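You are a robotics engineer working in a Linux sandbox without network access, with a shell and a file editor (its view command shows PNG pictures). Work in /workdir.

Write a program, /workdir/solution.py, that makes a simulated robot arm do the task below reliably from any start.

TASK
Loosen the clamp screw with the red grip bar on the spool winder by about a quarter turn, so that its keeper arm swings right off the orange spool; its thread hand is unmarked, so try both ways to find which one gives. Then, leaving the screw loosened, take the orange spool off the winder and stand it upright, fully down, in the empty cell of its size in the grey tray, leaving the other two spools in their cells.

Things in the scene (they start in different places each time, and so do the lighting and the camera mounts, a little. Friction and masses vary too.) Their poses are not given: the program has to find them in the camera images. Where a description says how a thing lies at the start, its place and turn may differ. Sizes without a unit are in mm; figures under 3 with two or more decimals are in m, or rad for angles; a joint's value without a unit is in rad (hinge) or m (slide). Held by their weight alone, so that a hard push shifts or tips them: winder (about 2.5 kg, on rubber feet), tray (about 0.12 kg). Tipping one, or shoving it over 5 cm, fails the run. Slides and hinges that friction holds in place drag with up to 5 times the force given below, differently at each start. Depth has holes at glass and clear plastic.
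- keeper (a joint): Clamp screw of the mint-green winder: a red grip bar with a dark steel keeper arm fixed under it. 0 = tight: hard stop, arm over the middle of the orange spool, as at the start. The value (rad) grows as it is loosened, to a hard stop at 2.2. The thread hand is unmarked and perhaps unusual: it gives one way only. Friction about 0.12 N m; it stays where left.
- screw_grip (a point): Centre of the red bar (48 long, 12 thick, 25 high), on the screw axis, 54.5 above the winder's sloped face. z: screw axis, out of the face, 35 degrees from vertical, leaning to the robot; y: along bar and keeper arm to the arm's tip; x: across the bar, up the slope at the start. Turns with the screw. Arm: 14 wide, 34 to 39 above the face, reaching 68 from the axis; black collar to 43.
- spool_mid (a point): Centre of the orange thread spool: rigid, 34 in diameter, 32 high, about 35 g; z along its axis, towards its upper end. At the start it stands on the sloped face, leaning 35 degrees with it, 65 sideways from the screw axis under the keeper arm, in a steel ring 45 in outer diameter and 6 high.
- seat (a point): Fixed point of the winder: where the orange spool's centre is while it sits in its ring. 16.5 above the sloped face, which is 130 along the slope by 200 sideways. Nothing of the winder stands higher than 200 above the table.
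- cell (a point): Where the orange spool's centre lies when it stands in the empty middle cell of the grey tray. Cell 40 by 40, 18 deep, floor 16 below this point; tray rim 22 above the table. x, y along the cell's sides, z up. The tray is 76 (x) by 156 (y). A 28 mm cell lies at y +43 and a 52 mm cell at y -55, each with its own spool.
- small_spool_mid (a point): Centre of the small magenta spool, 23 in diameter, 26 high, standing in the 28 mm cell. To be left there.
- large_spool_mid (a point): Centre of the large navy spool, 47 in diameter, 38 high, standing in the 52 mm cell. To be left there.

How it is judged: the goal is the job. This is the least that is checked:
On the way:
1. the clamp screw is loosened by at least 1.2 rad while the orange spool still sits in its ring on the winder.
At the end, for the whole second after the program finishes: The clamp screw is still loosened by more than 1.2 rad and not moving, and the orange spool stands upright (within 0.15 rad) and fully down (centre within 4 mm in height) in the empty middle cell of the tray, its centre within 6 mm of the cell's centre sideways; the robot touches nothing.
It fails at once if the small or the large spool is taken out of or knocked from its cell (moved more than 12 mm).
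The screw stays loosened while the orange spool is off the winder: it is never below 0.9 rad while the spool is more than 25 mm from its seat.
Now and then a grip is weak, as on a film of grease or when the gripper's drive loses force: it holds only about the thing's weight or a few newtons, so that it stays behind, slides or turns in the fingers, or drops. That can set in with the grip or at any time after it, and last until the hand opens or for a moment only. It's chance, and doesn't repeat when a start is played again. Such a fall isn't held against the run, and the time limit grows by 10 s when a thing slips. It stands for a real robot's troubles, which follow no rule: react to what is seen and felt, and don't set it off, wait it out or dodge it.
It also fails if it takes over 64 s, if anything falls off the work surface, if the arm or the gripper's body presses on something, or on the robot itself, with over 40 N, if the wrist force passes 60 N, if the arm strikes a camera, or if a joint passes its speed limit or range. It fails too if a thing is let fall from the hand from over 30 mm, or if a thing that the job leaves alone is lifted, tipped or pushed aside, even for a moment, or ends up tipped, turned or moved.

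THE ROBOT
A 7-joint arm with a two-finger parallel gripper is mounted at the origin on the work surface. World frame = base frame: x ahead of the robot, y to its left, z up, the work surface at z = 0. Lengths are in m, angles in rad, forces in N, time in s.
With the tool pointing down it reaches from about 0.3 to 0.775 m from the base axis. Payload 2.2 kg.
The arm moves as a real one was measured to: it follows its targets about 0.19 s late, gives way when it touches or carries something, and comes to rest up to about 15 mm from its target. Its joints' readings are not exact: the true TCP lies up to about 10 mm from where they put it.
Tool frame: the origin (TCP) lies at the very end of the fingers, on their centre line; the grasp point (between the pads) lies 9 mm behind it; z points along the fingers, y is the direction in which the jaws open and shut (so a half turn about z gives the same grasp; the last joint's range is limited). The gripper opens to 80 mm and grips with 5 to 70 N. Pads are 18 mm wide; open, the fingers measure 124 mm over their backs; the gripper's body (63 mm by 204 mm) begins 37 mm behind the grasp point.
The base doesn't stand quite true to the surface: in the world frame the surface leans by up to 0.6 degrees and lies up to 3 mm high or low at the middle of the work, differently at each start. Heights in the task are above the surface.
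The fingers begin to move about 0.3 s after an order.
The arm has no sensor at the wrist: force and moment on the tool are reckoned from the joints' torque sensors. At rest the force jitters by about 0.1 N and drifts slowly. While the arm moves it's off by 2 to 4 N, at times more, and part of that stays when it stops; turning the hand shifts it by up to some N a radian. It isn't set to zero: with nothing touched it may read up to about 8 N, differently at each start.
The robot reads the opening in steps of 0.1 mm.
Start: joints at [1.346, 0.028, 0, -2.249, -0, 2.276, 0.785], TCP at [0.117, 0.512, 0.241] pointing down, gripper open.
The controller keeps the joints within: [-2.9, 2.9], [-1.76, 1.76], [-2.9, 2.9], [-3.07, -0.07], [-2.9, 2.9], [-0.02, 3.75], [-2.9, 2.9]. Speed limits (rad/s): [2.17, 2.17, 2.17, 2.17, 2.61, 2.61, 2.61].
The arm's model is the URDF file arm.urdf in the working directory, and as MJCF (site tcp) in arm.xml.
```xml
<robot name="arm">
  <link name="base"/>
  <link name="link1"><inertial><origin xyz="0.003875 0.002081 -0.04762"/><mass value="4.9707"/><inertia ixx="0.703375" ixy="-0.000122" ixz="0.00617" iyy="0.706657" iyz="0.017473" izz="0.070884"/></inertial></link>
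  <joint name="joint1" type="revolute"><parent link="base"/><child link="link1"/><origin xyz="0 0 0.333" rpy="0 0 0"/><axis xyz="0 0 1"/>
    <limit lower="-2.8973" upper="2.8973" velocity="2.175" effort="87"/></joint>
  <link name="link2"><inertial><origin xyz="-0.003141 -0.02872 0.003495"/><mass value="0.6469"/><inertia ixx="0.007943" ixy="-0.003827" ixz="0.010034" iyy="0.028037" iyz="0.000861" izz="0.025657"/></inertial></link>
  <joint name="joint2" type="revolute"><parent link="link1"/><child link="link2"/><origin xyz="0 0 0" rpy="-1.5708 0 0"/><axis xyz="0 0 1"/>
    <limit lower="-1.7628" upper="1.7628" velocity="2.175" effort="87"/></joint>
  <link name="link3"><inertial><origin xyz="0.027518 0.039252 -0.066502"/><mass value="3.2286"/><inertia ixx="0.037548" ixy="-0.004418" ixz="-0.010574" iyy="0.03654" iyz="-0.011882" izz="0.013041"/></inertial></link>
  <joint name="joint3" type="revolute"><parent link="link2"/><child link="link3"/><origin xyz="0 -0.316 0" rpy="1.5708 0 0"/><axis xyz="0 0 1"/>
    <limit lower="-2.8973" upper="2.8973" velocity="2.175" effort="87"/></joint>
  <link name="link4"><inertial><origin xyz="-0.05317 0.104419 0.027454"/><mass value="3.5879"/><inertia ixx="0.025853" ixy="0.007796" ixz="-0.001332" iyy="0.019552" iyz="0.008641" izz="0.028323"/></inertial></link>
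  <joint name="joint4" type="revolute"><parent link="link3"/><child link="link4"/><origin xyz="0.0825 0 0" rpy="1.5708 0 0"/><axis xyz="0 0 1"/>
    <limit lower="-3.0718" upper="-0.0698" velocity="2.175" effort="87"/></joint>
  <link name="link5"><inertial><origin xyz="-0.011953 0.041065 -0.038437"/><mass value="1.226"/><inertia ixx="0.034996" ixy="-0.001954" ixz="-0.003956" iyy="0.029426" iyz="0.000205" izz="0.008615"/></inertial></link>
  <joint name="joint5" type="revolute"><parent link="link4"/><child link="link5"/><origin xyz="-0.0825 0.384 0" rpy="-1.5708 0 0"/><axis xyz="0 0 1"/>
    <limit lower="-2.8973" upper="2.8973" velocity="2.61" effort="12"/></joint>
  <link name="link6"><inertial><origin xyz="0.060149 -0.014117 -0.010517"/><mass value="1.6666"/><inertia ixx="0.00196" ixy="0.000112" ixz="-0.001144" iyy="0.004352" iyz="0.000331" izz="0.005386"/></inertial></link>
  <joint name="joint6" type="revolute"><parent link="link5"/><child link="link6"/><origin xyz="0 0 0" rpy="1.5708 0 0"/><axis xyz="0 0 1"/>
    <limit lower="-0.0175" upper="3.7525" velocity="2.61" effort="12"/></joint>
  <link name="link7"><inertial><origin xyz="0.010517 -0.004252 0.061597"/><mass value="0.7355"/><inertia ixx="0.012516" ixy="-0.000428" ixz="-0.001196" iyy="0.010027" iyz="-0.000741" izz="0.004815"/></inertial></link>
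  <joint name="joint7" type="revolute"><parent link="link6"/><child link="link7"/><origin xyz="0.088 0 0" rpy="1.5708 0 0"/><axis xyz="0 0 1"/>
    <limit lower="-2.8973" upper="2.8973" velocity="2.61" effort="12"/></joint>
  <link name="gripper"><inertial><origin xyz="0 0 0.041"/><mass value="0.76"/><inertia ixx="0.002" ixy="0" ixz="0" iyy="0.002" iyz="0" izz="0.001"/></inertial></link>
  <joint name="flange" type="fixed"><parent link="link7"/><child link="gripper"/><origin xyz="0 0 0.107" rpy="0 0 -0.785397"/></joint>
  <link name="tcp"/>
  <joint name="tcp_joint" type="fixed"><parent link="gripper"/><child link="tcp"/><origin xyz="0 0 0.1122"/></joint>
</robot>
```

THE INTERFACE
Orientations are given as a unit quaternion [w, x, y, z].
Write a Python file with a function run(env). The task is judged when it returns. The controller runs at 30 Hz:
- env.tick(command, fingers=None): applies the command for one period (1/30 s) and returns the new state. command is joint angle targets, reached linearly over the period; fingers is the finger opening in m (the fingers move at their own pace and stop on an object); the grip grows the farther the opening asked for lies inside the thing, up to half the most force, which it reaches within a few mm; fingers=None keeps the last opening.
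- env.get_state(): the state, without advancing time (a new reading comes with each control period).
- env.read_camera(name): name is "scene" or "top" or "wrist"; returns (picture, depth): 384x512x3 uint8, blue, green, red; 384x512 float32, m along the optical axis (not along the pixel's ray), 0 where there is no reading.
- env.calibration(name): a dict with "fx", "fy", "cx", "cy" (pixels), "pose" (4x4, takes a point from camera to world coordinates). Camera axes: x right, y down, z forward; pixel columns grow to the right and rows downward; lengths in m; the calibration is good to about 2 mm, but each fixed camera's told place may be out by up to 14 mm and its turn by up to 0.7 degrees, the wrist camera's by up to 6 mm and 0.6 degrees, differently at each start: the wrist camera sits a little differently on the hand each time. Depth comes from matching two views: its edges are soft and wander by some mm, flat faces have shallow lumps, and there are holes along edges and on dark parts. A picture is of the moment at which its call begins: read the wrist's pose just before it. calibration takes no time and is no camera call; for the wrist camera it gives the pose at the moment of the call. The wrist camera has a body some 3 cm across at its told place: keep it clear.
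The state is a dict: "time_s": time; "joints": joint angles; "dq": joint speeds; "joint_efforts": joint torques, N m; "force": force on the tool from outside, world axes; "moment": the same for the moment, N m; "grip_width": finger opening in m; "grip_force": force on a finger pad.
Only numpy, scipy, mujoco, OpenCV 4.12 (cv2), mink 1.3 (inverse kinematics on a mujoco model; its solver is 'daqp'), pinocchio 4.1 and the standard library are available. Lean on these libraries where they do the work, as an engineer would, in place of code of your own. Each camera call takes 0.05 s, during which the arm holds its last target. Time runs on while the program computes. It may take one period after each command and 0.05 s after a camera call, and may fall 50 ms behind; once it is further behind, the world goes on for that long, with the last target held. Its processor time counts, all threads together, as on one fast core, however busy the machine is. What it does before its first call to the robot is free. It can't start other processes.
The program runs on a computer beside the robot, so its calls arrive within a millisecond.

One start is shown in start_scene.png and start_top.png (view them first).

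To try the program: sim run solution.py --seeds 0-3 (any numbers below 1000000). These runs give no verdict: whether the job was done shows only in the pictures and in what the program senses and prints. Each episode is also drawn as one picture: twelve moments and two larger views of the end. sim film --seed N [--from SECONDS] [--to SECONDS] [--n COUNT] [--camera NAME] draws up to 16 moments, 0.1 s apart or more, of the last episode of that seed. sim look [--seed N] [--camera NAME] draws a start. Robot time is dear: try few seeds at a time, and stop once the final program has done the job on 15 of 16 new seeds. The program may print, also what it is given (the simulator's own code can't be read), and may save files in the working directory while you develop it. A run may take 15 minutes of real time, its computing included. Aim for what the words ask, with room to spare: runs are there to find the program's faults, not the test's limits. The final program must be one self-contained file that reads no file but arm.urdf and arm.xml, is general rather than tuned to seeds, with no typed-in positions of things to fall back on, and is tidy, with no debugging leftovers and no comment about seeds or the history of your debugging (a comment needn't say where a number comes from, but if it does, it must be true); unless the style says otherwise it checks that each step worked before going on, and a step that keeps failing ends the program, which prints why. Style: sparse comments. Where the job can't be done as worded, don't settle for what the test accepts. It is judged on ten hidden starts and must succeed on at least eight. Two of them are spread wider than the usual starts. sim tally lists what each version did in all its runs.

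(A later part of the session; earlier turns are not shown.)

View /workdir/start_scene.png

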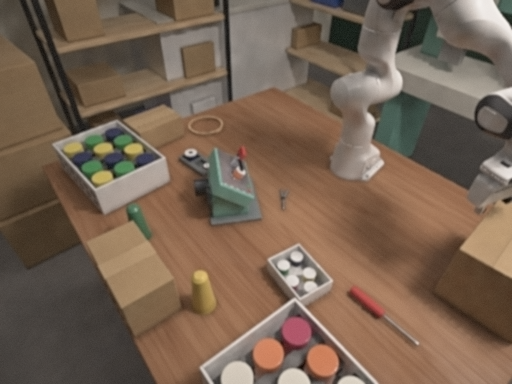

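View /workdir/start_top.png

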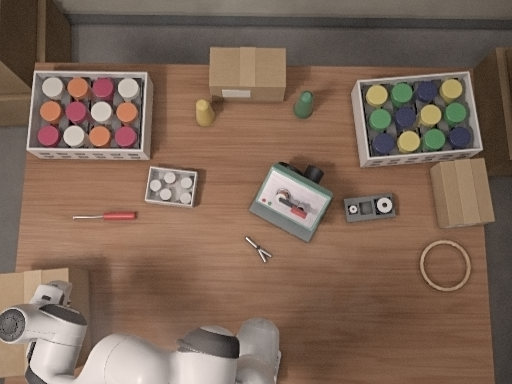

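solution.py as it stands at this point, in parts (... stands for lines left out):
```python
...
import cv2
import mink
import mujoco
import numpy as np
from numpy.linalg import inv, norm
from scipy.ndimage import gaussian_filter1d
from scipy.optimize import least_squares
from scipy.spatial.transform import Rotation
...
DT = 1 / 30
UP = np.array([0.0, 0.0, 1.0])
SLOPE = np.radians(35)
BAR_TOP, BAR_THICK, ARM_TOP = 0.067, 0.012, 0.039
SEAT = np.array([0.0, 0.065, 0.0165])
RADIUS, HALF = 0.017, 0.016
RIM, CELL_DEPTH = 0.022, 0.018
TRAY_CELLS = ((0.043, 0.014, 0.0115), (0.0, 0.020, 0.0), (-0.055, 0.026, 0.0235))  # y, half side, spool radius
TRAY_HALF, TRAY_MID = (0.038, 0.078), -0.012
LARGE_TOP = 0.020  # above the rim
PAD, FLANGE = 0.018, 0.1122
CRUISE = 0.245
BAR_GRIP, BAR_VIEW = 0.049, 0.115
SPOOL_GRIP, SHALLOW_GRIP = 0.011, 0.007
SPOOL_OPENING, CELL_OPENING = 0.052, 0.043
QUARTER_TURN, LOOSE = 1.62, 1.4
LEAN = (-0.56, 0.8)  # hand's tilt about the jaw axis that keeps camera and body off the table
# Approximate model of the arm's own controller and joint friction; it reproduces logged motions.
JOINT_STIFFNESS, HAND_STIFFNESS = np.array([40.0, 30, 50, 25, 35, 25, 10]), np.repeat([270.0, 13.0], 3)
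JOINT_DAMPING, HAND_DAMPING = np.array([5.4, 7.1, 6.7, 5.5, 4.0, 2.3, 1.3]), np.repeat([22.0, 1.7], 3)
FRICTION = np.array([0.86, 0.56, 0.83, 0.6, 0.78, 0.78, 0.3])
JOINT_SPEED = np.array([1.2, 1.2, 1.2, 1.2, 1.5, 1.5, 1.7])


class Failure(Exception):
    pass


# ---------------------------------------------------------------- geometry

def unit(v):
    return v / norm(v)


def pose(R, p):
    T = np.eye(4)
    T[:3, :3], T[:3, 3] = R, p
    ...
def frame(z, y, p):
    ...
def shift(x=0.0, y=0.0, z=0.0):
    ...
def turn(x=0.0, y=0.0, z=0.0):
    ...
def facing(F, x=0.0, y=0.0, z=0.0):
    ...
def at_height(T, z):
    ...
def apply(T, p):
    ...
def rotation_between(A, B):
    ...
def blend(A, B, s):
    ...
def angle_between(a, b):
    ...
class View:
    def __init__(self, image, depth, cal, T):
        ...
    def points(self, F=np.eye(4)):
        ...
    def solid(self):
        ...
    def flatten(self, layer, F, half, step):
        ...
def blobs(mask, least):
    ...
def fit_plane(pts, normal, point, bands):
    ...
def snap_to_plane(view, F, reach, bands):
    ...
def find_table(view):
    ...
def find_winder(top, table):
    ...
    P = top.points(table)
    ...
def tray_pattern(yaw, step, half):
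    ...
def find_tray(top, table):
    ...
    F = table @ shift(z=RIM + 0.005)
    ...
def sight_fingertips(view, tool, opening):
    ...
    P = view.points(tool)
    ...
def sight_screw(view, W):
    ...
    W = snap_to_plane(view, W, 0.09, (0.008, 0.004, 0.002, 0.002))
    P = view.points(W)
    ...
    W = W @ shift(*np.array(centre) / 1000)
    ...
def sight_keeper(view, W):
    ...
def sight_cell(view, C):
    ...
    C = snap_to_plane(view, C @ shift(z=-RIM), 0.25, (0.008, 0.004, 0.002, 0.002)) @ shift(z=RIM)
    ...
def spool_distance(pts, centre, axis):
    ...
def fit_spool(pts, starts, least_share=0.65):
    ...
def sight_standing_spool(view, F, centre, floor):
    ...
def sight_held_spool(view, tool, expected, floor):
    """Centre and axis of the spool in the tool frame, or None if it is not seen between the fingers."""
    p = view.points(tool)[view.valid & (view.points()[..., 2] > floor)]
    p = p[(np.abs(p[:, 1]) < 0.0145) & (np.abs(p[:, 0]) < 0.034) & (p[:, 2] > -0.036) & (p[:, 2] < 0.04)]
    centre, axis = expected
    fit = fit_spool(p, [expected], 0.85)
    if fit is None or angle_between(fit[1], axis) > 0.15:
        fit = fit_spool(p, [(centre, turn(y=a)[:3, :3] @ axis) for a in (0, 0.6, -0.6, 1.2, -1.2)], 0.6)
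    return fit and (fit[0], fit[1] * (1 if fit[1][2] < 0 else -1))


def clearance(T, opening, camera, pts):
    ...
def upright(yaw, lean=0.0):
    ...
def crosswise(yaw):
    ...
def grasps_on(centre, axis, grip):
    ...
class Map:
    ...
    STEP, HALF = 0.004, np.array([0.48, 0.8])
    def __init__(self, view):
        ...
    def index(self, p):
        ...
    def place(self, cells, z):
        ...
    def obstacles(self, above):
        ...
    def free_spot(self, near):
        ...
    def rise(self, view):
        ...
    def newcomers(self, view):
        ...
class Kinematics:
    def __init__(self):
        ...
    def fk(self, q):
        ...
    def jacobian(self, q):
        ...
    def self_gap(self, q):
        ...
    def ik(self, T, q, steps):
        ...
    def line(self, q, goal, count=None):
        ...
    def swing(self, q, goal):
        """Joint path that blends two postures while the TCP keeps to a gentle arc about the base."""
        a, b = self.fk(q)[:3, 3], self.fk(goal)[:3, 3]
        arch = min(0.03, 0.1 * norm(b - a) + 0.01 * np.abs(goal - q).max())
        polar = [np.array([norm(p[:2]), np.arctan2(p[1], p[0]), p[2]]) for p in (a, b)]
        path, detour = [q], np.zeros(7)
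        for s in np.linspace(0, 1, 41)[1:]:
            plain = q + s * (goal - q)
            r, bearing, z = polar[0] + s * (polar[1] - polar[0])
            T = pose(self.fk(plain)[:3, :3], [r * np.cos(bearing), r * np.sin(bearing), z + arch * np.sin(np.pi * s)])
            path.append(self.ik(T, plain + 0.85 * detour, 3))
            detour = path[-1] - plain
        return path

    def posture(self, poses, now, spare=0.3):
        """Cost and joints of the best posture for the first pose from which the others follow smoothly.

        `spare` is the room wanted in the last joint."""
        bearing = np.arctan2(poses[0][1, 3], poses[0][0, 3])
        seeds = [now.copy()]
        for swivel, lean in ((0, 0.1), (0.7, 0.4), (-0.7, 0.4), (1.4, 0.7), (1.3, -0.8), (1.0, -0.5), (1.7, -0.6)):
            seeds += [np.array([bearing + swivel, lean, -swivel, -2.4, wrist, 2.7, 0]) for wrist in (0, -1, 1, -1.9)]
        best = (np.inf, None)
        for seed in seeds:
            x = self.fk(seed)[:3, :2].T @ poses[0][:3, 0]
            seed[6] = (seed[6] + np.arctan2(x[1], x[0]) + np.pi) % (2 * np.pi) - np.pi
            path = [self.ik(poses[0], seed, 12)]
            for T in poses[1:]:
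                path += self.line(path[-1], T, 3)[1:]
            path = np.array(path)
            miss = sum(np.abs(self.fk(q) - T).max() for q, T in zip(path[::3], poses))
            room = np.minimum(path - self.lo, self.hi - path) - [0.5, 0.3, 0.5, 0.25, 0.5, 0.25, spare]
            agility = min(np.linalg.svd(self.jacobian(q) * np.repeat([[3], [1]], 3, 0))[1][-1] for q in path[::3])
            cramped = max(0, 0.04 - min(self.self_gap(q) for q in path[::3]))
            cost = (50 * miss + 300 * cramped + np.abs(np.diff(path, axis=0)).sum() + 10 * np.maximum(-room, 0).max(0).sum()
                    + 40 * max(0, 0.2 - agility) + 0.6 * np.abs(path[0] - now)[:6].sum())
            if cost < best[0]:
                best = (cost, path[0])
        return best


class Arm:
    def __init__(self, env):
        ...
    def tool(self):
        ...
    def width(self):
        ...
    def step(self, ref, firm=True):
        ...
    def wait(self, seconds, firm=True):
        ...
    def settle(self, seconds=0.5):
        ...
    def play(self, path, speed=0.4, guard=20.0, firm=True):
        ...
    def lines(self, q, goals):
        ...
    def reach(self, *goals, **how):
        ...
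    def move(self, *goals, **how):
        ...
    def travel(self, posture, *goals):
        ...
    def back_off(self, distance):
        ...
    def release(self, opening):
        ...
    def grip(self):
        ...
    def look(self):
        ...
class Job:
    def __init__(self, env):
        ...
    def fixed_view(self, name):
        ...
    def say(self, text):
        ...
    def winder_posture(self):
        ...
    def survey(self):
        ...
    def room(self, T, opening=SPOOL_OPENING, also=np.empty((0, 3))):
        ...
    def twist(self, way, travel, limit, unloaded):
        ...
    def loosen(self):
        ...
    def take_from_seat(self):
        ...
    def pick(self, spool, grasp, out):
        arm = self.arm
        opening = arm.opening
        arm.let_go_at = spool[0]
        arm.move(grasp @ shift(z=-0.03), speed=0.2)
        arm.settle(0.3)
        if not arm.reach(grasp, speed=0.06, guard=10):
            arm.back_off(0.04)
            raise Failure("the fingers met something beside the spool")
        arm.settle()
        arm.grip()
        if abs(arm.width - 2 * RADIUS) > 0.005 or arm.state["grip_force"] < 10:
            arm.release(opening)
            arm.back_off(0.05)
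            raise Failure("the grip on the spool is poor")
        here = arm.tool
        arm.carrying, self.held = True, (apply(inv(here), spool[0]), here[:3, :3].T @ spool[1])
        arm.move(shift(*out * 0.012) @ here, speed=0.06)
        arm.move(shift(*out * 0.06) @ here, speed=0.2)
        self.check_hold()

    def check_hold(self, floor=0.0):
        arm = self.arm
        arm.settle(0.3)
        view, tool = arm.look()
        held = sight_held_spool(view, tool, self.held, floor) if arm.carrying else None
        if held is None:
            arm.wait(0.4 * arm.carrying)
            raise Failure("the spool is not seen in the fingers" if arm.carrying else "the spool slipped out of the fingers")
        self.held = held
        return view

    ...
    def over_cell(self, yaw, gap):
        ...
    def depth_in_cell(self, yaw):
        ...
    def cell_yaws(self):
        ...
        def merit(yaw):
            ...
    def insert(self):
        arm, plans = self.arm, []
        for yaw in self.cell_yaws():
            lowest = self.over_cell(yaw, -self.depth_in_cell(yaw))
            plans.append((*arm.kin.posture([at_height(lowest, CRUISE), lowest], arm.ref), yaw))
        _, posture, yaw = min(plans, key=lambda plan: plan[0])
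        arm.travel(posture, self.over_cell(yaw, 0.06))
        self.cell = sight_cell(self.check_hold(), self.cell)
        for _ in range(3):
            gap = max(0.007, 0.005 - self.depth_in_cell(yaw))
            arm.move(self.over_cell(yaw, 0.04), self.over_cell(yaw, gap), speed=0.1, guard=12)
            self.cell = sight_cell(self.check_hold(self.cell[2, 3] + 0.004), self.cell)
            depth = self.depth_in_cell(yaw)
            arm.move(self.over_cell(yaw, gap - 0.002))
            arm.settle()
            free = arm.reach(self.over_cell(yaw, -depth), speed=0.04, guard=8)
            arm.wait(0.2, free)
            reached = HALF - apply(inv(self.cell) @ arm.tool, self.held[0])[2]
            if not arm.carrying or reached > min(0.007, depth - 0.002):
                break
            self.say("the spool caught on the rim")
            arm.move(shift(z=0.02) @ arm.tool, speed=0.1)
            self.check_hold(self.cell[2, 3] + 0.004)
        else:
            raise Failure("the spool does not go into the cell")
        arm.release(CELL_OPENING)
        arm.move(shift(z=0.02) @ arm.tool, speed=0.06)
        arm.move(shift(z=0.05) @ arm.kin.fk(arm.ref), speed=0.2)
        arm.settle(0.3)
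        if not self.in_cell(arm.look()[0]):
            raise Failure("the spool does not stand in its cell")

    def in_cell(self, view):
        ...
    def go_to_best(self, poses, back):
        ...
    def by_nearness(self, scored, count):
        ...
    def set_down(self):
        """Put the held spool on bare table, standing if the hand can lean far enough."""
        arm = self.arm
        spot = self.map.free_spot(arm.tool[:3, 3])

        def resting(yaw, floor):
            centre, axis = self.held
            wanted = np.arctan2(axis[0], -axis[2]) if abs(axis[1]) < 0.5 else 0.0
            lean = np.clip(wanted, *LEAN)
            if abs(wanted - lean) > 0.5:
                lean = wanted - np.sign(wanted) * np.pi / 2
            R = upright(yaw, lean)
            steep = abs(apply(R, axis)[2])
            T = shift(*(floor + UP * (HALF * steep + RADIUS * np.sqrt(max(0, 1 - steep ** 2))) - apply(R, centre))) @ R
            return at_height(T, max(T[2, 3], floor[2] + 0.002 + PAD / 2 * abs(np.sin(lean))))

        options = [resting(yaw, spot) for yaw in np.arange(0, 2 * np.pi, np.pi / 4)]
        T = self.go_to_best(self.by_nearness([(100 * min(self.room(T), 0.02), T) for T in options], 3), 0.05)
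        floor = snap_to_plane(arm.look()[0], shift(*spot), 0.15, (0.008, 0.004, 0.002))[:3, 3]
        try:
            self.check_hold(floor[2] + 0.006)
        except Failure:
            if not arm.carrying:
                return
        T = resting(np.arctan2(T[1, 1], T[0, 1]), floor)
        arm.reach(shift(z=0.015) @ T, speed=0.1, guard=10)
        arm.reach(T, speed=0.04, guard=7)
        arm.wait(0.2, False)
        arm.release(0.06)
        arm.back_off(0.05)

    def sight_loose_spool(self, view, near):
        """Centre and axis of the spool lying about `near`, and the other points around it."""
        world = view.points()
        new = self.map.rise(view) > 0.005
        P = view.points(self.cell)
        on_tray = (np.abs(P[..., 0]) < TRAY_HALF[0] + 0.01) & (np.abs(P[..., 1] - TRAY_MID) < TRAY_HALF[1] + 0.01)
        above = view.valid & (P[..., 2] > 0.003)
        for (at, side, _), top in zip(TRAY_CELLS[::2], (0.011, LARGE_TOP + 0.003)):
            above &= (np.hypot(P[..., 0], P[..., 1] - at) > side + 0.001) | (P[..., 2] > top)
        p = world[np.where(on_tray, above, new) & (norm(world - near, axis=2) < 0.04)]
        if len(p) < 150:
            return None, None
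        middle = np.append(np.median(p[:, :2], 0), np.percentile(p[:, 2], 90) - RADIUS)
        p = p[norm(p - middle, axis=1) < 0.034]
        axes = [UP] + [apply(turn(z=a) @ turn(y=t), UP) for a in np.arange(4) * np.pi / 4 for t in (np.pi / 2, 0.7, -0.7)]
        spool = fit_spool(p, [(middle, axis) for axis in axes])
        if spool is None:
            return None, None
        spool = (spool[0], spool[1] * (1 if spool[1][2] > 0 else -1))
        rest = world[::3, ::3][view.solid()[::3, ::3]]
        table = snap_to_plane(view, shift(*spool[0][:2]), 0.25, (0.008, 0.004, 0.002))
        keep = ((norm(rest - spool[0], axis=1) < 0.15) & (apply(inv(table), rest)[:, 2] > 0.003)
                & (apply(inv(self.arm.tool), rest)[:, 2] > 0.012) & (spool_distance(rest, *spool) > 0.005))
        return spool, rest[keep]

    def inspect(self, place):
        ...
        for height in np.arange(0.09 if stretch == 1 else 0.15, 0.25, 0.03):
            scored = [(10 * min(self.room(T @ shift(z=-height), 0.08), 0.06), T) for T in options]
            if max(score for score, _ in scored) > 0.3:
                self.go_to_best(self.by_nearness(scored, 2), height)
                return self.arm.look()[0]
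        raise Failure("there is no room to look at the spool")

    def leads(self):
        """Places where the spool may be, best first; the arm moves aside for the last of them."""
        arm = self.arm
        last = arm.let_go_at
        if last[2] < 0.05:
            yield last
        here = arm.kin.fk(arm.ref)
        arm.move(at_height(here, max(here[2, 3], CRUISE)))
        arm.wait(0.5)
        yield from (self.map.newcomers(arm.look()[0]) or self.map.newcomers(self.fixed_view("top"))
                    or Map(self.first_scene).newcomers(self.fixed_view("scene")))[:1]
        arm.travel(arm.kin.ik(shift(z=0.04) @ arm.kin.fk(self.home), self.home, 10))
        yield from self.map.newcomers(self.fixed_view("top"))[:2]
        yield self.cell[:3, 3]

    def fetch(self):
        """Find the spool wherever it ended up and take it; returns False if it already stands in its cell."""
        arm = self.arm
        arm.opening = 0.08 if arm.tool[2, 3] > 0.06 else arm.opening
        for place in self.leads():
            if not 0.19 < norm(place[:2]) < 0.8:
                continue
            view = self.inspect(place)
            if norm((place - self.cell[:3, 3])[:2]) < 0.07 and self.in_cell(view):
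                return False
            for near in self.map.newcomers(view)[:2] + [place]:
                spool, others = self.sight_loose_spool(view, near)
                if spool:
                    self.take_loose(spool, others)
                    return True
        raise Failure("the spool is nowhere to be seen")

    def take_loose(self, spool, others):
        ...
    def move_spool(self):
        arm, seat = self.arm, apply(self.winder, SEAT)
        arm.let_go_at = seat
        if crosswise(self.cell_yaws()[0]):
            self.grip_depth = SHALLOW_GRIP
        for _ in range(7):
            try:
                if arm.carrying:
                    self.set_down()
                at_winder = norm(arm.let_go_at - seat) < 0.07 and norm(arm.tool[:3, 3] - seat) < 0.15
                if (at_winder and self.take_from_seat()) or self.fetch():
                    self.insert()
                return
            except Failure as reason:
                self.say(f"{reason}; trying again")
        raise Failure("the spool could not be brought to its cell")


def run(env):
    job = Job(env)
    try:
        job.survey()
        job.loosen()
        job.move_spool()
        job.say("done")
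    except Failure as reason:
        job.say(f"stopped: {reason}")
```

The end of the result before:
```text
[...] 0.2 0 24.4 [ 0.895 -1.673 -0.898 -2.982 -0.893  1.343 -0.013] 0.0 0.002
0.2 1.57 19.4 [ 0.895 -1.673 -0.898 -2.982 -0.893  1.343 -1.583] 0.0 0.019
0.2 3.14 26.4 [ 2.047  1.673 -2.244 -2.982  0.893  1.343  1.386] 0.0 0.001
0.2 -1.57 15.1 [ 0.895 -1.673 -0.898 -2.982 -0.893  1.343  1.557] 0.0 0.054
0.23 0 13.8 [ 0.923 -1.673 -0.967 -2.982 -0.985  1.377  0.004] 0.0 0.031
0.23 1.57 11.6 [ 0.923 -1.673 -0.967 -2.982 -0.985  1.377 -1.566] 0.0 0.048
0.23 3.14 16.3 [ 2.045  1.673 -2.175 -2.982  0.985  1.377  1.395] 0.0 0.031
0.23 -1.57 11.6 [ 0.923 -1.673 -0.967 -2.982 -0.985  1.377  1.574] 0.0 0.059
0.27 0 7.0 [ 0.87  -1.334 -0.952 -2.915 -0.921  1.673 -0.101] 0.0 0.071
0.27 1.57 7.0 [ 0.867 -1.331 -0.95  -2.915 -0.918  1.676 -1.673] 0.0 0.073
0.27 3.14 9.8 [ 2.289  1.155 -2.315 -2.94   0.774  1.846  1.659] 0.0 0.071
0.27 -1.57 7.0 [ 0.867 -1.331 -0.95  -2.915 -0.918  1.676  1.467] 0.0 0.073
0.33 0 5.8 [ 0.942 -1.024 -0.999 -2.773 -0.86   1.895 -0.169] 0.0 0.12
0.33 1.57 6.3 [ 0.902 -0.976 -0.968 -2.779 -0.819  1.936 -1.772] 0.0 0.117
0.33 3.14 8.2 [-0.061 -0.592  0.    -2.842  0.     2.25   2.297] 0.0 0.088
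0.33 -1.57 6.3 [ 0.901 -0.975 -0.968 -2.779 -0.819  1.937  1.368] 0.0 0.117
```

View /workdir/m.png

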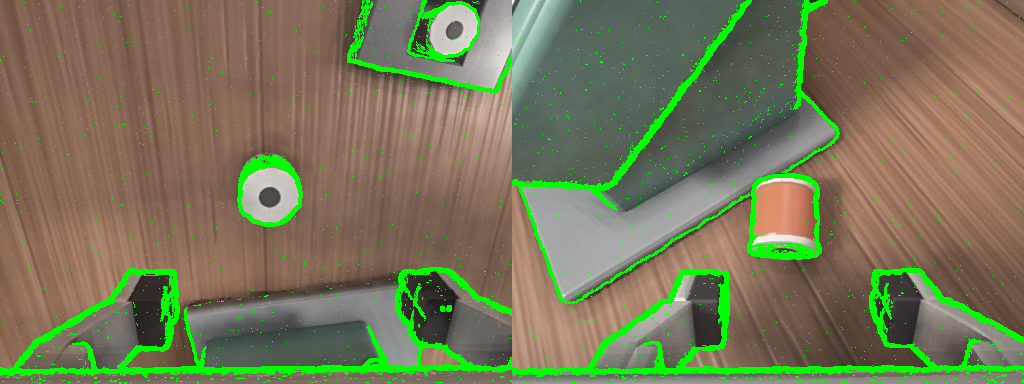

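```bash
cd /workdir; cat > mk.sh <<'E'
(cat solution.py wrap.txt; echo "MODE='$1';DIST=$2"; cat fault.txt) > ex_$1.py
E
sh mk.sh mid 0.05; sh mk.sh high 0; sh mk.sh lift 0; sh mk.sh tray 0.13; sim run ex_mid.py --seeds 2 | grep -v cell_yaws; sim run ex_high.py --seeds 3| grep -v cell_yaws; sim run ex_lift.py --seeds 6| grep -v cell_yaws;  sim run ex_tray.py --seeds 7| grep -v cell_yaws
```

```text
seed 2: stopped at 64.00 s: out of time (64.0 s, 2.73 s of it while the program computed)
  peaks (forces smoothed over 0.04 s; joint_speed as a share of its limit): {'wrist_N': 7.48, 'joint_speed': 0.65}
  printed:
    tag 0.1941
      7.2 s        . twist 1 False w=0.0118 f=35
      9.8 s        . twist -1 True w=0.0118 f=35
     12.2 s  keeper arm at -1.60 rad
     17.6 s        . check_hold [-0.4  0.1  5.6] [ 0.    0.01 -1.  ] w=0.0332 f=35 cell=[ 0.4811 -0.2523  0.021 ]
    INJECT 18.5 [0.511 0.049 0.253]
     20.1 s  the spool slipped out of the fingers; trying again
     23.6 s        . inspect [ 0.449 -0.333  0.021]
     23.6 s  spool found at [ 0.444 -0.314  0.021], tilted 0.02 rad
     25.7 s  the spool has moved; trying again
     28.2 s        . inspect [ 0.444 -0.314  0.021]
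     28.2 s  spool found at [ 0.45  -0.31   0.027], tilted 1.12 rad
     30.5 s  the spool has moved; trying again
     32.7 s        . inspect [ 0.45  -0.31   0.027]
     41.5 s        . inspect [ 0.471 -0.256  0.017]
     41.5 s  the spool is nowhere to be seen; trying again
     43.5 s        . inspect [ 0.45  -0.31   0.027]
     52.3 s        . inspect [ 0.471 -0.259  0.019]
     52.3 s  the spool is nowhere to be seen; trying again
     54.4 s        . inspect [ 0.45  -0.31   0.027]
     63.1 s        . inspect [ 0.471 -0.259  0.019]
     63.1 s  the spool is nowhere to be seen; trying again
seed 2 drawn, picture: /workdir/pics/film_41_2.png
1 run
seed 3: ran (35.24 s, 3.21 s of it while the program computed)
  peaks (forces smoothed over 0.04 s; joint_speed as a share of its limit): {'wrist_N': 10.23, 'joint_speed': 0.76}
  printed:
    tag 0.1923
      7.4 s        . twist 1 False w=0.0118 f=35
      9.9 s        . twist -1 True w=0.0118 f=35
     12.3 s  keeper arm at -1.61 rad
    INJECT 17.4 [0.438 0.067 0.18 ]
     18.4 s  the spool slipped out of the fingers; trying again
     22.7 s        . inspect [0.256 0.015 0.01 ]
     22.7 s  spool found at [0.254 0.008 0.008], tilted 0.04 rad
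     22.7 s  a pose is out of reach; trying again
     24.5 s        . inspect [0.254 0.008 0.008]
     24.5 s  spool found at [0.254 0.008 0.008], tilted 0.04 rad
     24.5 s  a pose is out of reach; trying again
     26.2 s        . inspect [0.254 0.008 0.008]
     26.2 s  spool found at [0.254 0.008 0.008], tilted 0.04 rad
     26.2 s  a pose is out of reach; trying again
     30.0 s        . inspect [0.254 0.008 0.008]
     30.0 s  spool found at [0.255 0.007 0.008], tilted 0.05 rad
     30.0 s  a pose is out of reach; trying again
     31.8 s        . inspect [0.255 0.007 0.008]
     31.8 s  spool found at [0.255 0.006 0.007], tilted 0.03 rad
     31.8 s  a pose is out of reach; trying again
     33.5 s        . inspect [0.255 0.006 0.007]
     33.5 s  spool found at [0.255 0.006 0.008], tilted 0.04 rad
     33.5 s  a pose is out of reach; trying again
     33.5 s  stopped: the spool could not be brought to its cell
seed 3 drawn, picture: /workdir/pics/film_42_3.png
1 run
seed 6: ran (56.48 s, 1.75 s of it while the program computed)
  peaks (forces smoothed over 0.04 s; joint_speed as a share of its limit): {'wrist_N': 2.65, 'joint_speed': 0.65}
  printed:
    tag 0.2284
      7.2 s        . twist 1 False w=0.0118 f=35
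      9.7 s        . twist -1 True w=0.0118 f=35
     12.0 s  keeper arm at -1.62 rad
    INJECT 15.9 [0.653 0.12  0.152]
     17.1 s  the spool slipped out of the fingers; trying again
     24.2 s        . inspect [0.368 0.198 0.02 ]
     24.2 s  spool found at [0.374 0.202 0.02 ], tilted 1.57 rad
     31.2 s        . check_hold [-1.3 -0.1 -3.9] [ 0.84  0.   -0.54] w=0.0333 f=35 cell=[0.5014 0.3584 0.0221]
     31.2 s  the spool sits badly in the fingers; trying again
     35.3 s        . check_hold [-1.3 -0.2 -3.7] [ 0.84  0.01 -0.54] w=0.0333 f=35 cell=[0.5014 0.3584 0.0221]
     38.3 s        . set_down [0.37  0.197 0.023]
     41.6 s        . inspect [0.37  0.197 0.023]
     41.6 s  spool found at [0.372 0.204 0.02 ], tilted 0.02 rad
     47.9 s        . check_hold [-0.7  0.   5.7] [ 0.01  0.01 -1.  ] w=0.0332 f=35 cell=[0.5014 0.3584 0.0221]
     50.3 s        . check_hold [-0.8 -0.   5.9] [ 0.01  0.   -1.  ] w=0.0332 f=35 cell=[0.5014 0.3584 0.0221]
     51.5 s        . check_hold [-0.7 -0.3  5.8] [ 0.01  0.   -1.  ] w=0.0332 f=35 cell=[0.5061 0.3616 0.0269]
     55.0 s  spool 0.6 mm off centre, +0.0 mm in height, tilted 0.00 rad
     55.0 s  done
seed 6 drawn, picture: /workdir/pics/film_43_6.png
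1 run
seed 7: ran (25.85 s, 0.53 s of it while the program computed)
  peaks (forces smoothed over 0.04 s; joint_speed as a share of its limit): {'wrist_N': 5.5, 'joint_speed': 0.66}
  printed:
    tag 0.1656
      7.5 s        . twist 1 False w=0.0118 f=35
     10.0 s        . twist -1 True w=0.0118 f=35
     12.5 s  keeper arm at -1.60 rad
     18.0 s        . check_hold [ 0.  -0.5  5.6] [-0. -0. -1.] w=0.0332 f=35 cell=[ 0.5108 -0.3548  0.0236]
    INJECT 20.1 [ 0.511 -0.356  0.126]
     21.1 s  the spool slipped out of the fingers; trying again
     24.4 s        . inspect [ 0.485 -0.335  0.017]
     24.4 s  spool 2.6 mm off centre, +0.3 mm in height, tilted 0.04 rad
     24.4 s  done
seed 7 drawn, picture: /workdir/pics/film_44_7.png
1 run
```

```bash
cd /workdir; cat > shots.py <<'E'
import pickle,glob,sys,cv2,numpy as np
S=[pickle.load(open(f,'rb')) for f in sorted(glob.glob(f'd/shot_{sys.argv[1]}_*'))][int(sys.argv[2]):int(sys.argv[3])]
ims=[cv2.putText(s[1].copy(),f"{i+int(sys.argv[2])} {s[4]['time_s']:.1f}",(5,25),0,.8,(0,255,255),2) for i,s in enumerate(S)];ims+=[ims[0]*0]*(-len(ims)%4)
cv2.imwrite(sys.argv[4],np.vstack([np.hstack(ims[i:i+4]) for i in range(0,len(ims),4)]))
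E
python shots.py 0.1941 6 18 m.png; python shots.py 0.2284 5 17 m2.png
```

View /workdir/m.png

View /workdir/m2.png

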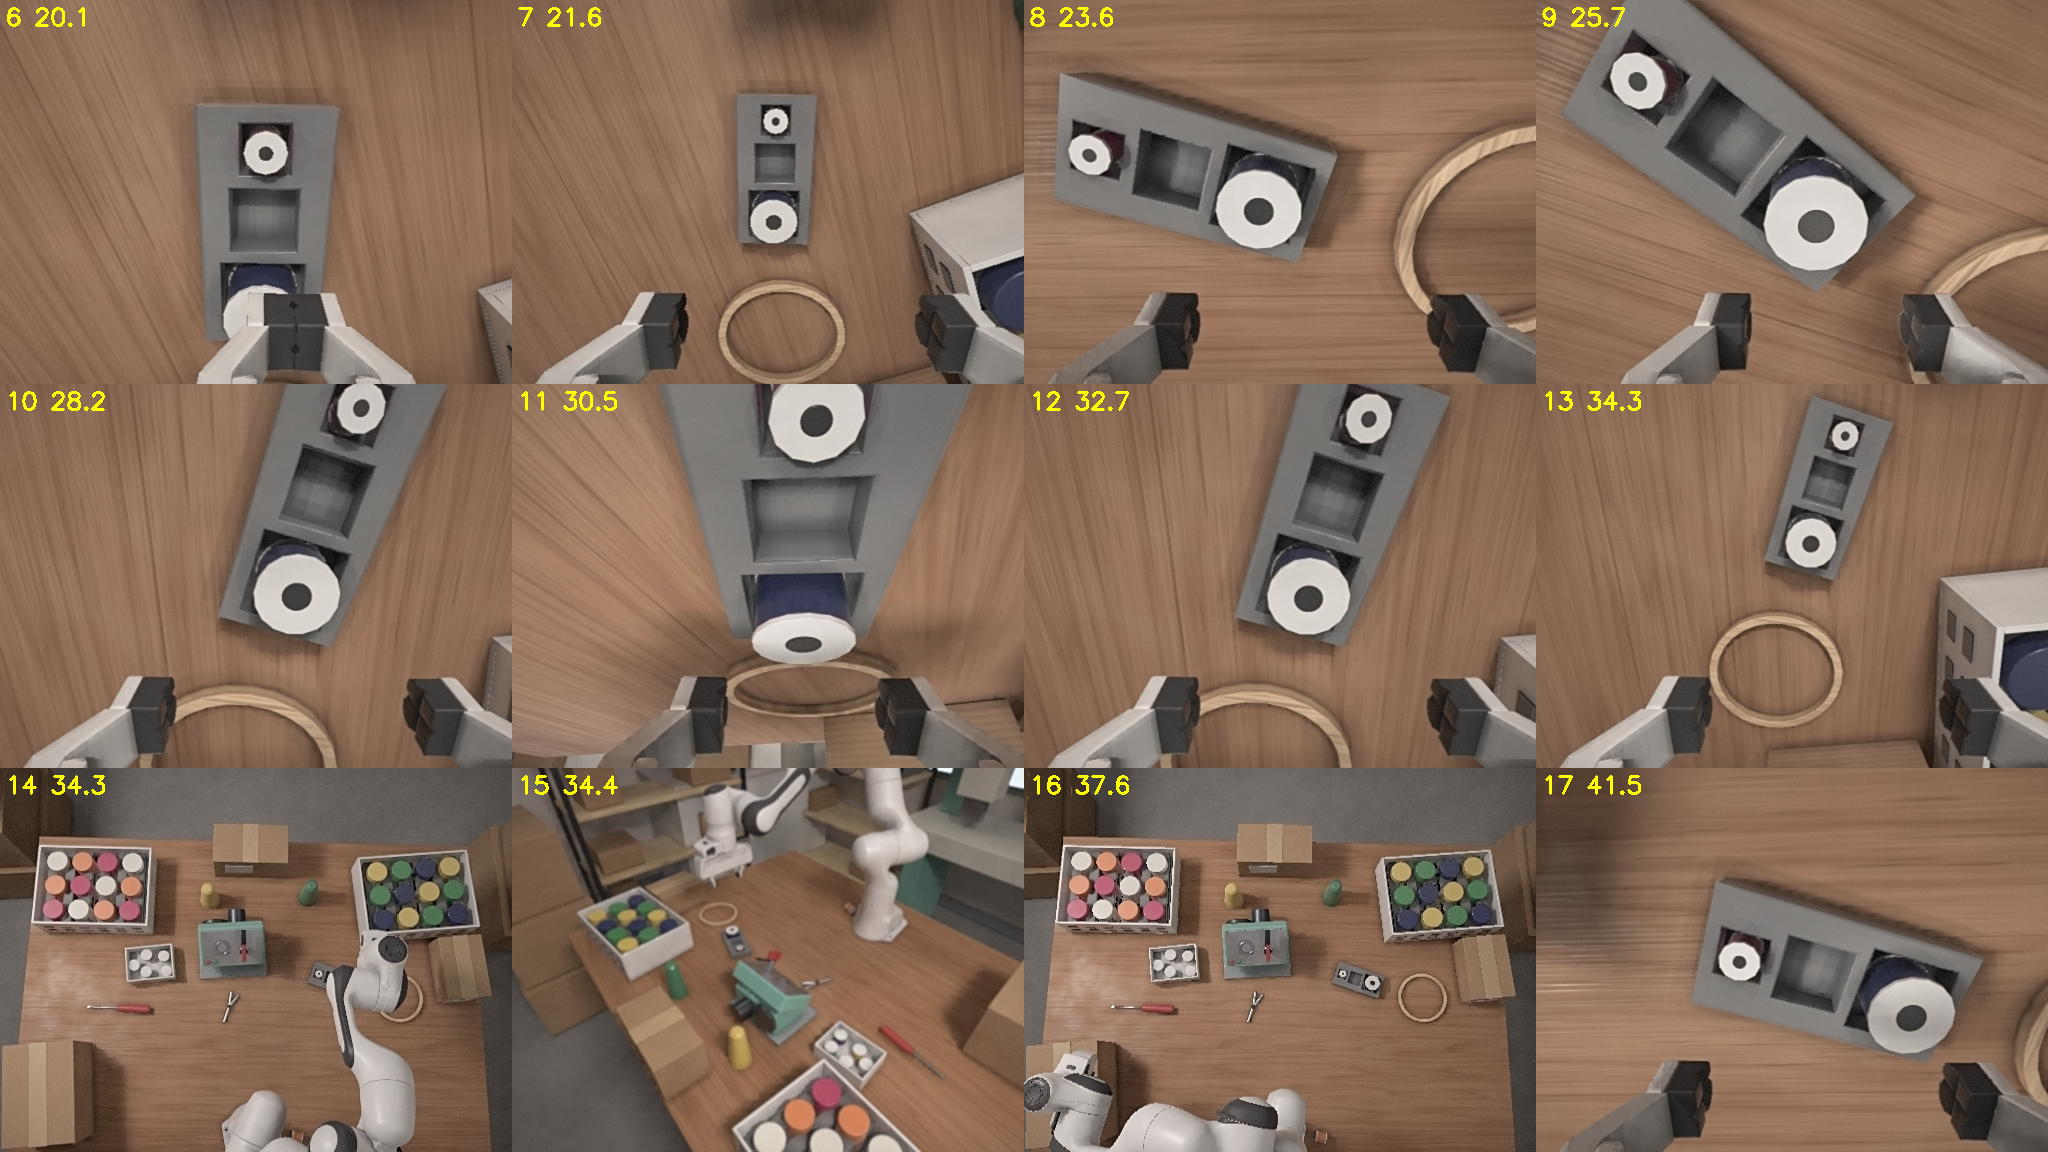

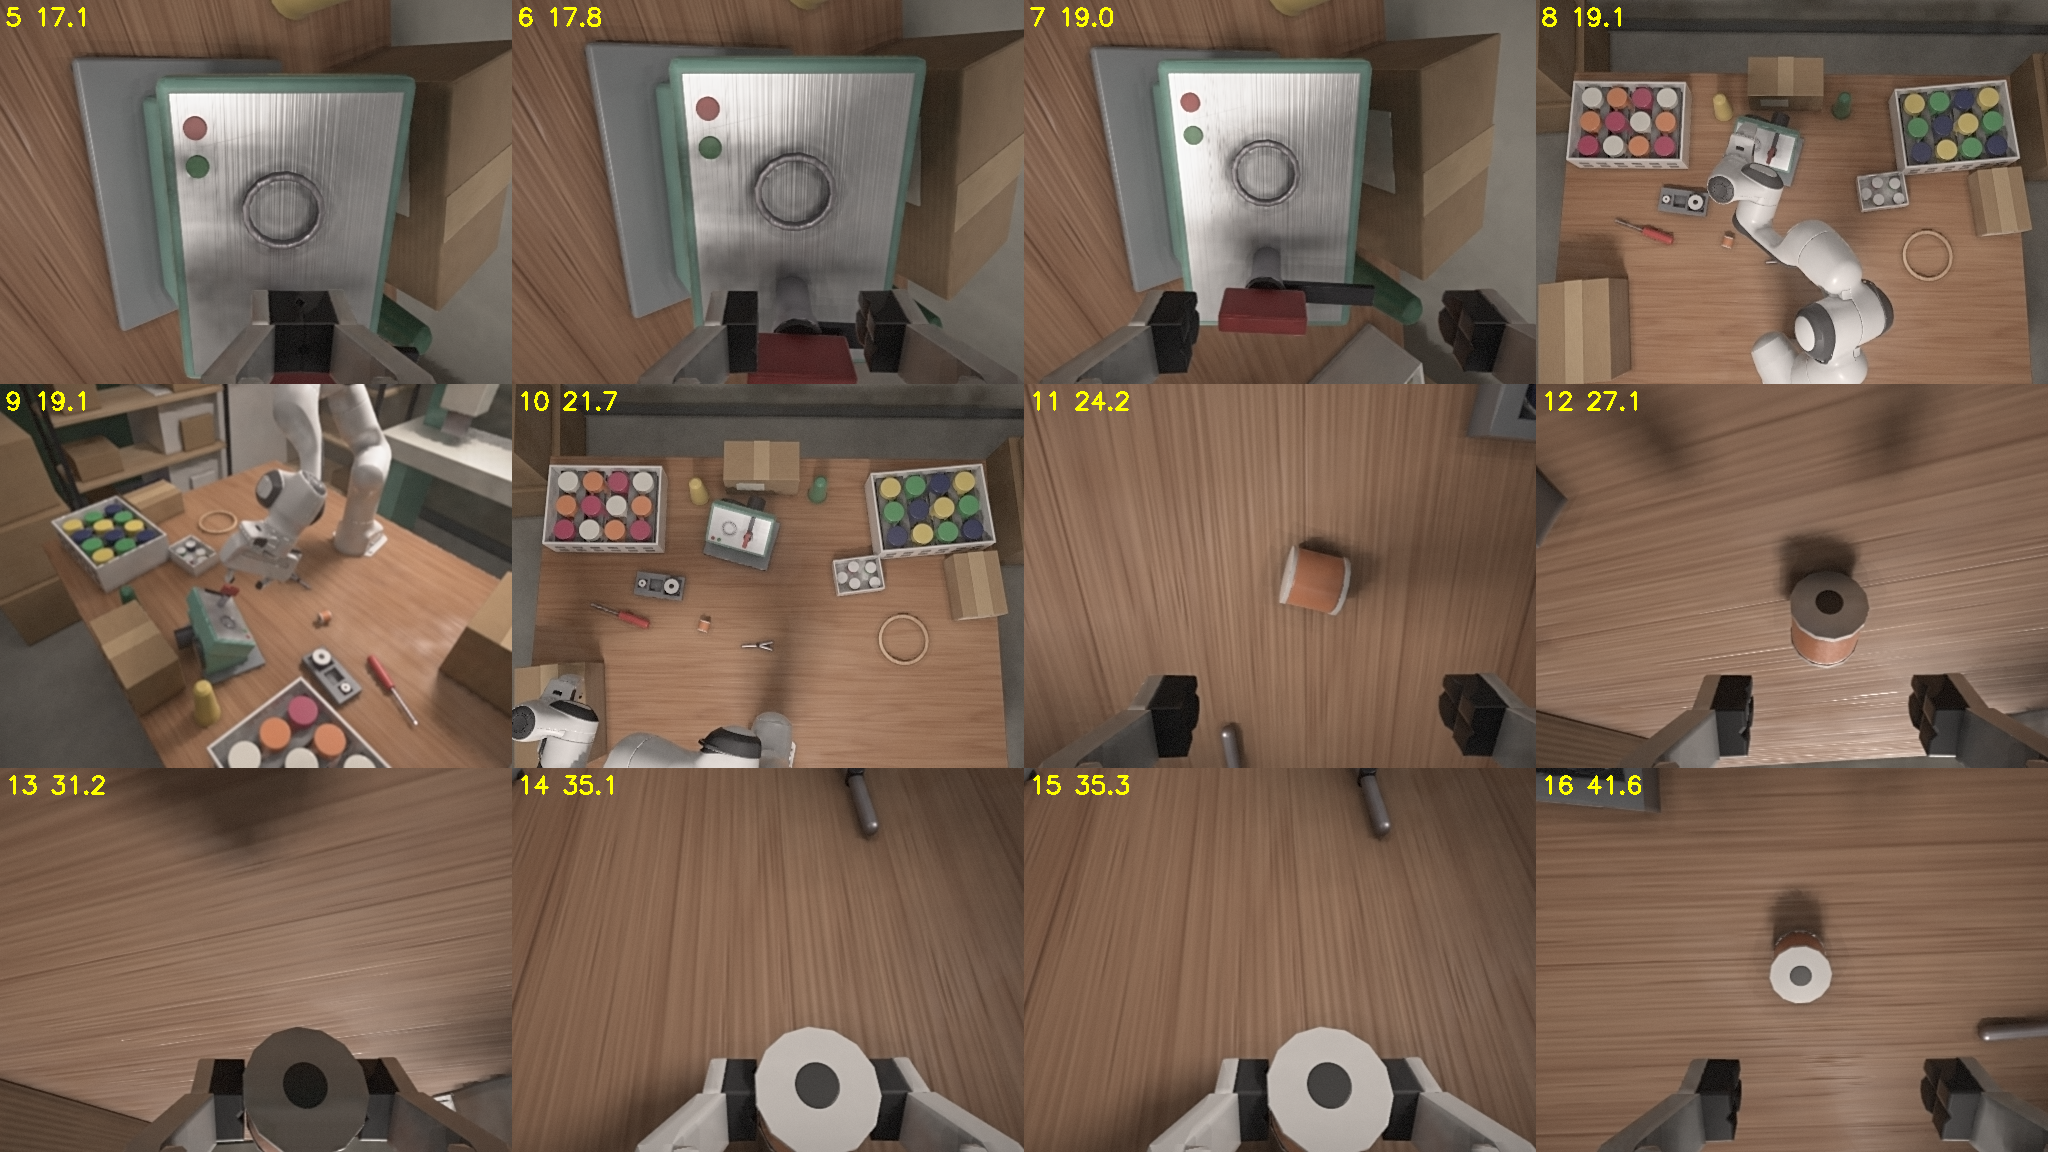

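```bash
cd /workdir; python - <<'E'
exec(open('ed.py').read())
# posture: judge the whole way
rep('''            path = [self.ik(poses[0], seed, 12)]
            for T in poses[1:]:
                path += self.line(path[-1], T, 3)[1:]
            path = np.array(path)
            miss = sum(np.abs(self.fk(q) - T).max() for q, T in zip(path[::3], poses))
''','''            path = [self.ik(poses[0], seed, 12)]
            for T in way[1:]:
                path.append(self.ik(T, path[-1], 3))
            path = np.array(path)
            miss = max(np.abs(self.fk(q) - T).max() for q, T in zip(path, way))
''')
rep('''        seeds = [now.copy()]
''','''        way = poses[:1] + [blend(A, B, s) for A, B in zip(poses, poses[1:]) for s in (1 / 3, 2 / 3, 1)]
        seeds = [now.copy()]
''')
rep("cost = (50 * miss + 300","cost = (400 * miss + 300")
rep("(1.0, -0.5), (1.7, -0.6)):","(1.0, -0.5), (1.7, -0.6), (1.2, -1.4)):")
rep('''            detour = path[-1] - plain
        return path
''','''            detour = path[-1] - plain
        return path + [goal + detour * s for s in (0.7, 0.4, 0.15, 0)]
''')
# floor as a frame
rep("view.points()[..., 2] > floor)]","view.points(floor)[..., 2] > 0)]")
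rep("def check_hold(self, floor=0.0):","def check_hold(self, floor=np.eye(4)):")
rep("self.check_hold(self.cell[2, 3] + 0.004)","self.check_hold(self.cell @ shift(z=0.004))")
rep("self.check_hold(floor[2] + 0.006)","self.check_hold(shift(z=floor[2] + 0.006))")
between("        arm.move(shift(*out * 0.012) @ here","    def check_hold",'''        gripped = self.held[0]
        arm.move(shift(*out * 0.009) @ here, speed=0.05)
        self.check_hold(frame(out, [0, 1, 0], spool[0] - out * 0.007))
        slid = (gripped - self.held[0]) @ here[:3, :3].T @ out
        if slid > 0.003:
            arm.reach(shift(*out * min(slid + 0.001, 0.009)) @ here, speed=0.04, guard=8)
            arm.release(opening)
            arm.back_off(0.05)
            raise Failure("the spool slid in the fingers")
        arm.move(shift(*out * 0.06) @ here, speed=0.15)
        self.check_hold()

''')
# colour check
rep('''        spool = (spool[0], spool[1] * (1 if spool[1][2] > 0 else -1))
''','''        orange = world[candidates & (view.r > 1.3 * view.g) & (view.g > 0.98 * view.b)]
        if (np.abs(spool_distance(orange, *spool)) < 0.003).sum() < 15:
            return None, None
        spool = (spool[0], spool[1] * (1 if spool[1][2] > 0 else -1))
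''')
rep('''        p = world[np.where(on_tray, above, new) & (norm(world - near, axis=2) < 0.04)]
''','''        candidates = np.where(on_tray, above, new) & (norm(world - near, axis=2) < 0.04)
        p = world[candidates]
''')
rep('''    def leads(self):''','''    def sightings(self, view, known):
        """New things in the view that are within reach and are not the tray's other spools."""
        large = apply(self.cell, [0, TRAY_CELLS[2][0], 0])
        return [p for p in known.newcomers(view) if 0.19 < norm(p[:2]) < 0.8 and norm(p - large) > 0.032]

    def leads(self):''')
between("        yield from (self.map.newcomers(arm","        yield self.cell",'''        yield from (self.sightings(arm.look()[0], self.map) or self.sightings(self.fixed_view("top"), self.map)
                    or self.sightings(self.fixed_view("scene"), Map(self.first_scene)))[:1]
        arm.travel(arm.kin.ik(shift(z=0.04) @ arm.kin.fk(self.home), self.home, 10))
        yield from self.sightings(self.fixed_view("top"), self.map)[:2]
''')
rep('''            if not 0.19 < norm(place[:2]) < 0.8:
                continue
''','')
rep('''if norm((place - self.cell[:3, 3])[:2]) < 0.07 and''','''if norm((place - self.cell[:3, 3])[:2]) < 0.09 and''')
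rep("for near in self.map.newcomers(view)[:2] + [place]:","for near in self.sightings(view, self.map)[:2] + [place]:")
rep('''        raise Failure("the spool is nowhere to be seen")''','''        raise Lost("the spool is nowhere to be seen within reach")''')
rep('''class Failure(Exception):
    pass
''','''class Failure(Exception):
    pass


class Lost(Failure):
    """A failure that another try would not mend."""
''')
rep('''            except Failure as reason:
                self.say(f"{reason}; trying''','''            except Lost:
                raise
            except Failure as reason:
                self.say(f"{reason}; trying''')
save()
E
cat > t18.py <<'E'
from solution import *
import pickle,glob,time
np.set_printoptions(precision=3,suppress=True,linewidth=170)
L=lambda t,i:(lambda s:View(s[1],s[2],s[3],s[3]['pose']))(pickle.load(open(sorted(glob.glob(f'd/shot_{t}_*'))[i],'rb')))
t='0.2284';m=Map(L(t,0));print(m.newcomers(L(t,7)),m.newcomers(L(t,8)),Map(L(t,1)).newcomers(L(t,9)),m.newcomers(L(t,10)),sep='\n')
t='0.1941';m=Map(L(t,0));print(m.newcomers(L(t,14)),Map(L(t,1)).newcomers(L(t,15)),m.newcomers(L(t,16)),sep='\n')
class Env:
    def __init__(s,q): s.q=q;s.n=0;s.v=0
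    def get_state(s): return dict(joints=s.q,dq=s.q*0,force=np.zeros(3),grip_width=.08,time_s=s.n/30)
    def calibration(s,n): return dict(pose=np.eye(4))
def step(self,ref,firm=True):
    e=self.env;e.v=max(e.v,np.abs(ref-e.q).max()*30);e.q=self.ref=ref;e.n+=1;self.state=e.get_state()
Arm.step=step
rng=np.random.default_rng(0)
for i in range(24):
    e=Env(np.array([1.3,-.7,-1.4,-2.6,-1.6,2.6,.3]));j=Job(e);r=[.21,.24,.27,.32,.45,.62][i%6];b=rng.uniform(-.8,.8);a=rng.uniform(0,6.3)
    c=np.array([r*np.cos(b),r*np.sin(b),.017]);ax=UP if i<6 else np.array([np.cos(a),np.sin(a),0])
    j.obstacles=np.zeros((1,3));j.arm.eye=shift(.075,-.011,-.091);j.arm.look=lambda:(None,None)
    try:
        j.inspect(c);t0=e.n
        g=j.go_to_best(j.by_nearness([(-p,T) for p,T in grasps_on(c,ax,.011)],4),.055);j.arm.move(g);j.arm.move(shift(z=.06)@g);print(r,ax,'ok',t0/30,e.n/30,round(e.v,2),e.q,round(j.arm.kin.self_gap(e.q),3))
    except Failure as x:print(r,ax,x,e.n/30)
E
python t18.py
```

```text
[array([ 0.803, -0.323,  0.   ]), array([ 0.749, -0.325,  0.   ])]
[]
[]
[array([0.361, 0.195, 0.021])]
[]
[]
[array([-0.013, -0.131,  0.025])]
0.21 [0. 0. 1.] a pose is out of reach 1.9333333333333333
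0.24 [0. 0. 1.] a pose is out of reach 1.8333333333333333
0.27 [0. 0. 1.] ok 1.7333333333333334 5.3 1.7 [ 1.582 -1.194 -1.636 -2.982 -1.57   1.951 -0.947] 0.073
0.32 [0. 0. 1.] ok 1.9666666666666666 5.166666666666667 1.7 [ 1.449 -0.993 -1.648 -2.838 -1.449  2.142 -0.877] 0.12
0.45 [0. 0. 1.] ok 1.5333333333333334 4.866666666666666 1.65 [ 1.741 -1.034 -1.78  -2.445 -1.347  2.102  0.926] 0.242
0.62 [0. 0. 1.] ok 2.3666666666666667 5.566666666666666 1.62 [ 0.506  0.551 -0.    -1.948  0.     2.499  0.505] 0.32
0.21 [0.978 0.21  0.   ] ok 1.7 4.833333333333333 1.7 [ 1.889 -1.228 -1.821 -2.684 -0.908  1.61  -1.341] 0.098
0.24 [0.448 0.894 0.   ] ok 1.5333333333333334 5.566666666666666 1.7 [ 2.184 -1.18  -1.76  -2.619 -1.155  1.288 -1.877] 0.122
0.27 [-0.964 -0.266  0.   ] ok 1.7 6.166666666666667 1.7 [ 1.951 -1.336 -1.744 -2.641 -1.097  1.611  1.865] 0.158
0.32 [-0.888  0.461  0.   ] ok 1.5333333333333334 5.466666666666667 1.7 [ 1.24  -1.343 -1.739 -2.472 -1.086  1.543  1.752] 0.208
0.45 [0.709 0.705 0.   ] ok 2.6333333333333333 6.566666666666666 1.7 [ 0.671 -1.404 -1.921 -2.396 -0.876  2.323 -0.547] 0.24
0.62 [-0.593 -0.805  0.   ] ok 2.3666666666666667 5.733333333333333 1.5 [ 0.388  0.832 -0.031 -1.439 -0.276  1.78   0.337] 0.321
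0.21 [-0.749  0.663  0.   ] ok 1.9333333333333333 5.066666666666666 1.7 [ 1.151 -1.361 -1.882 -2.787 -0.976  1.747 -1.039] 0.079
0.24 [ 0.995 -0.104  0.   ] ok 1.8333333333333333 4.933333333333334 1.27 [ 1.885 -1.347 -1.87  -2.708 -0.925  1.783 -1.038] 0.107
0.27 [-0.577 -0.817  0.   ] ok 1.5 4.833333333333333 1.7 [ 1.923 -1.364 -1.681 -2.659 -1.317  1.304  1.263] 0.144
0.32 [-0.77   0.638  0.   ] ok 1.5 5.5 1.7 [ 1.569 -1.317 -1.807 -2.626 -1.051  1.937  2.302] 0.164
0.45 [-0.166 -0.986  0.   ] ok 2.533333333333333 8.0 1.7 [ 1.013 -1.318 -1.835 -2.28  -0.94   2.023  2.389] 0.278
0.62 [-0.374  0.927  0.   ] ok 1.7666666666666666 5.833333333333333 1.7 [ 2.162 -1.187 -2.041 -1.691 -0.568  2.047  2.2  ] 0.325
0.21 [ 0.778 -0.628  0.   ] ok 2.066666666666667 5.2 1.7 [ 1.092 -1.381 -1.849 -2.723 -0.972  1.618 -1.14 ] 0.098
0.24 [-0.631  0.775  0.   ] ok 1.7666666666666666 5.5 1.7 [ 1.382 -1.325 -2.022 -2.933 -1.11   2.156 -0.686] 0.048
0.27 [-0.441  0.897  0.   ] ok 2.0 5.233333333333333 1.7 [ 1.112 -1.394 -1.914 -2.732 -0.971  1.956 -0.833] 0.105
0.32 [-0.53   0.848  0.   ] ok 1.9666666666666666 7.033333333333333 1.7 [ 1.356 -1.308 -1.827 -2.672 -1.079  2.031  2.427] 0.15
0.45 [ 0.781 -0.624  0.   ] ok 2.3333333333333335 7.2 1.7 [ 1.689 -1.12  -1.898 -2.112 -0.782  1.801  1.785] 0.304
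0.62 [-0.708 -0.706  0.   ] ok 2.533333333333333 6.6 1.7 [ 2.094 -1.035 -2.161 -1.625 -1.252  1.606  0.327] 0.324
```

```bash
cd /workdir; cat > t19.py <<'E'
from solution import *
import pickle,glob,time
np.set_printoptions(precision=3,suppress=True,linewidth=170)
L=lambda t,i:(lambda s:View(s[1],s[2],s[3],s[3]['pose']))(pickle.load(open(sorted(glob.glob(f'd/shot_{t}_*'))[i],'rb')))
t='0.2284';ims=[]
for a,b in ((0,8),(1,9),(0,10)):
    m=Map(L(t,a));v=L(t,b);r=cv2.medianBlur(m.rise(v),3);P=v.points(m.table)
    ims.append(cv2.applyColorMap(np.clip(r/.05*255,0,255).astype('u1'),cv2.COLORMAP_TURBO))
    for bl in blobs(r>.012,8):
        p=P[bl]
        if norm(np.median(p,0)[:2]-[.37,.2])<.05:print(bl.sum(),cv2.minAreaRect(p[:,:2]*1000),np.percentile(p[:,2],85),np.median(r[bl]),v.valid[bl].mean())
cv2.imwrite('m.png',np.hstack(ims))
E
python t19.py
```

View /workdir/m.png

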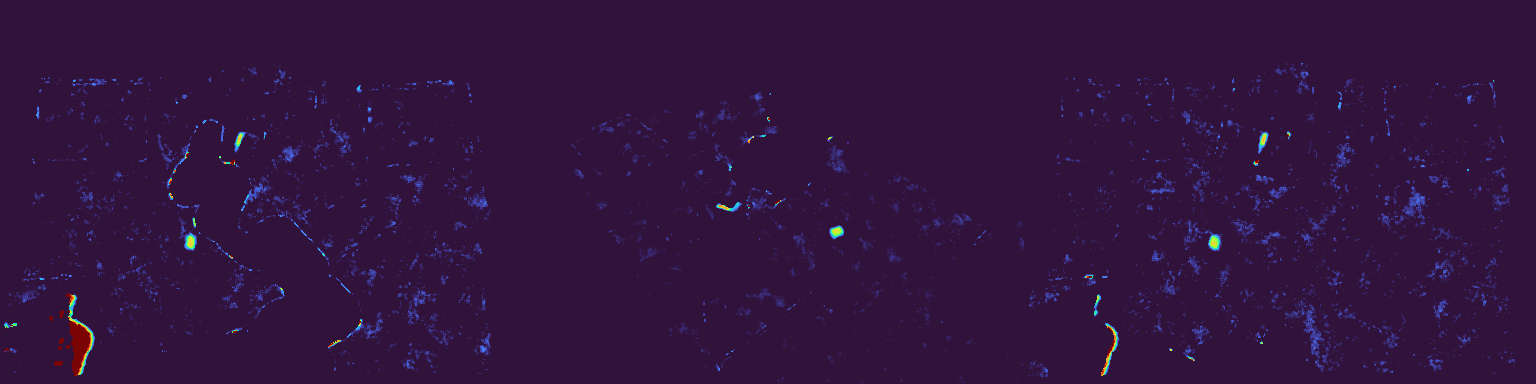

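```bash
cd /workdir; sed -i 's/\[.37,.2\]/[-.08,.2]/' t19.py; python t19.py
```

```text
112 ((-158.42214965820312, 107.68566131591797), (268.43353271484375, 39.26061248779297), 50.94111251831055) 0.03659504 0.024249068 0.9910714285714286
103 ((206.93031311035156, 410.2862548828125), (757.430419921875, 36.717315673828125), 36.86360168457031) 0.03209179 0.023354461 0.9902912621359223
115 ((-88.12017822265625, 196.55197143554688), (39.3762092590332, 32.8371696472168), 0.9893562197685242) 0.03558983 0.023616072 1.0
```

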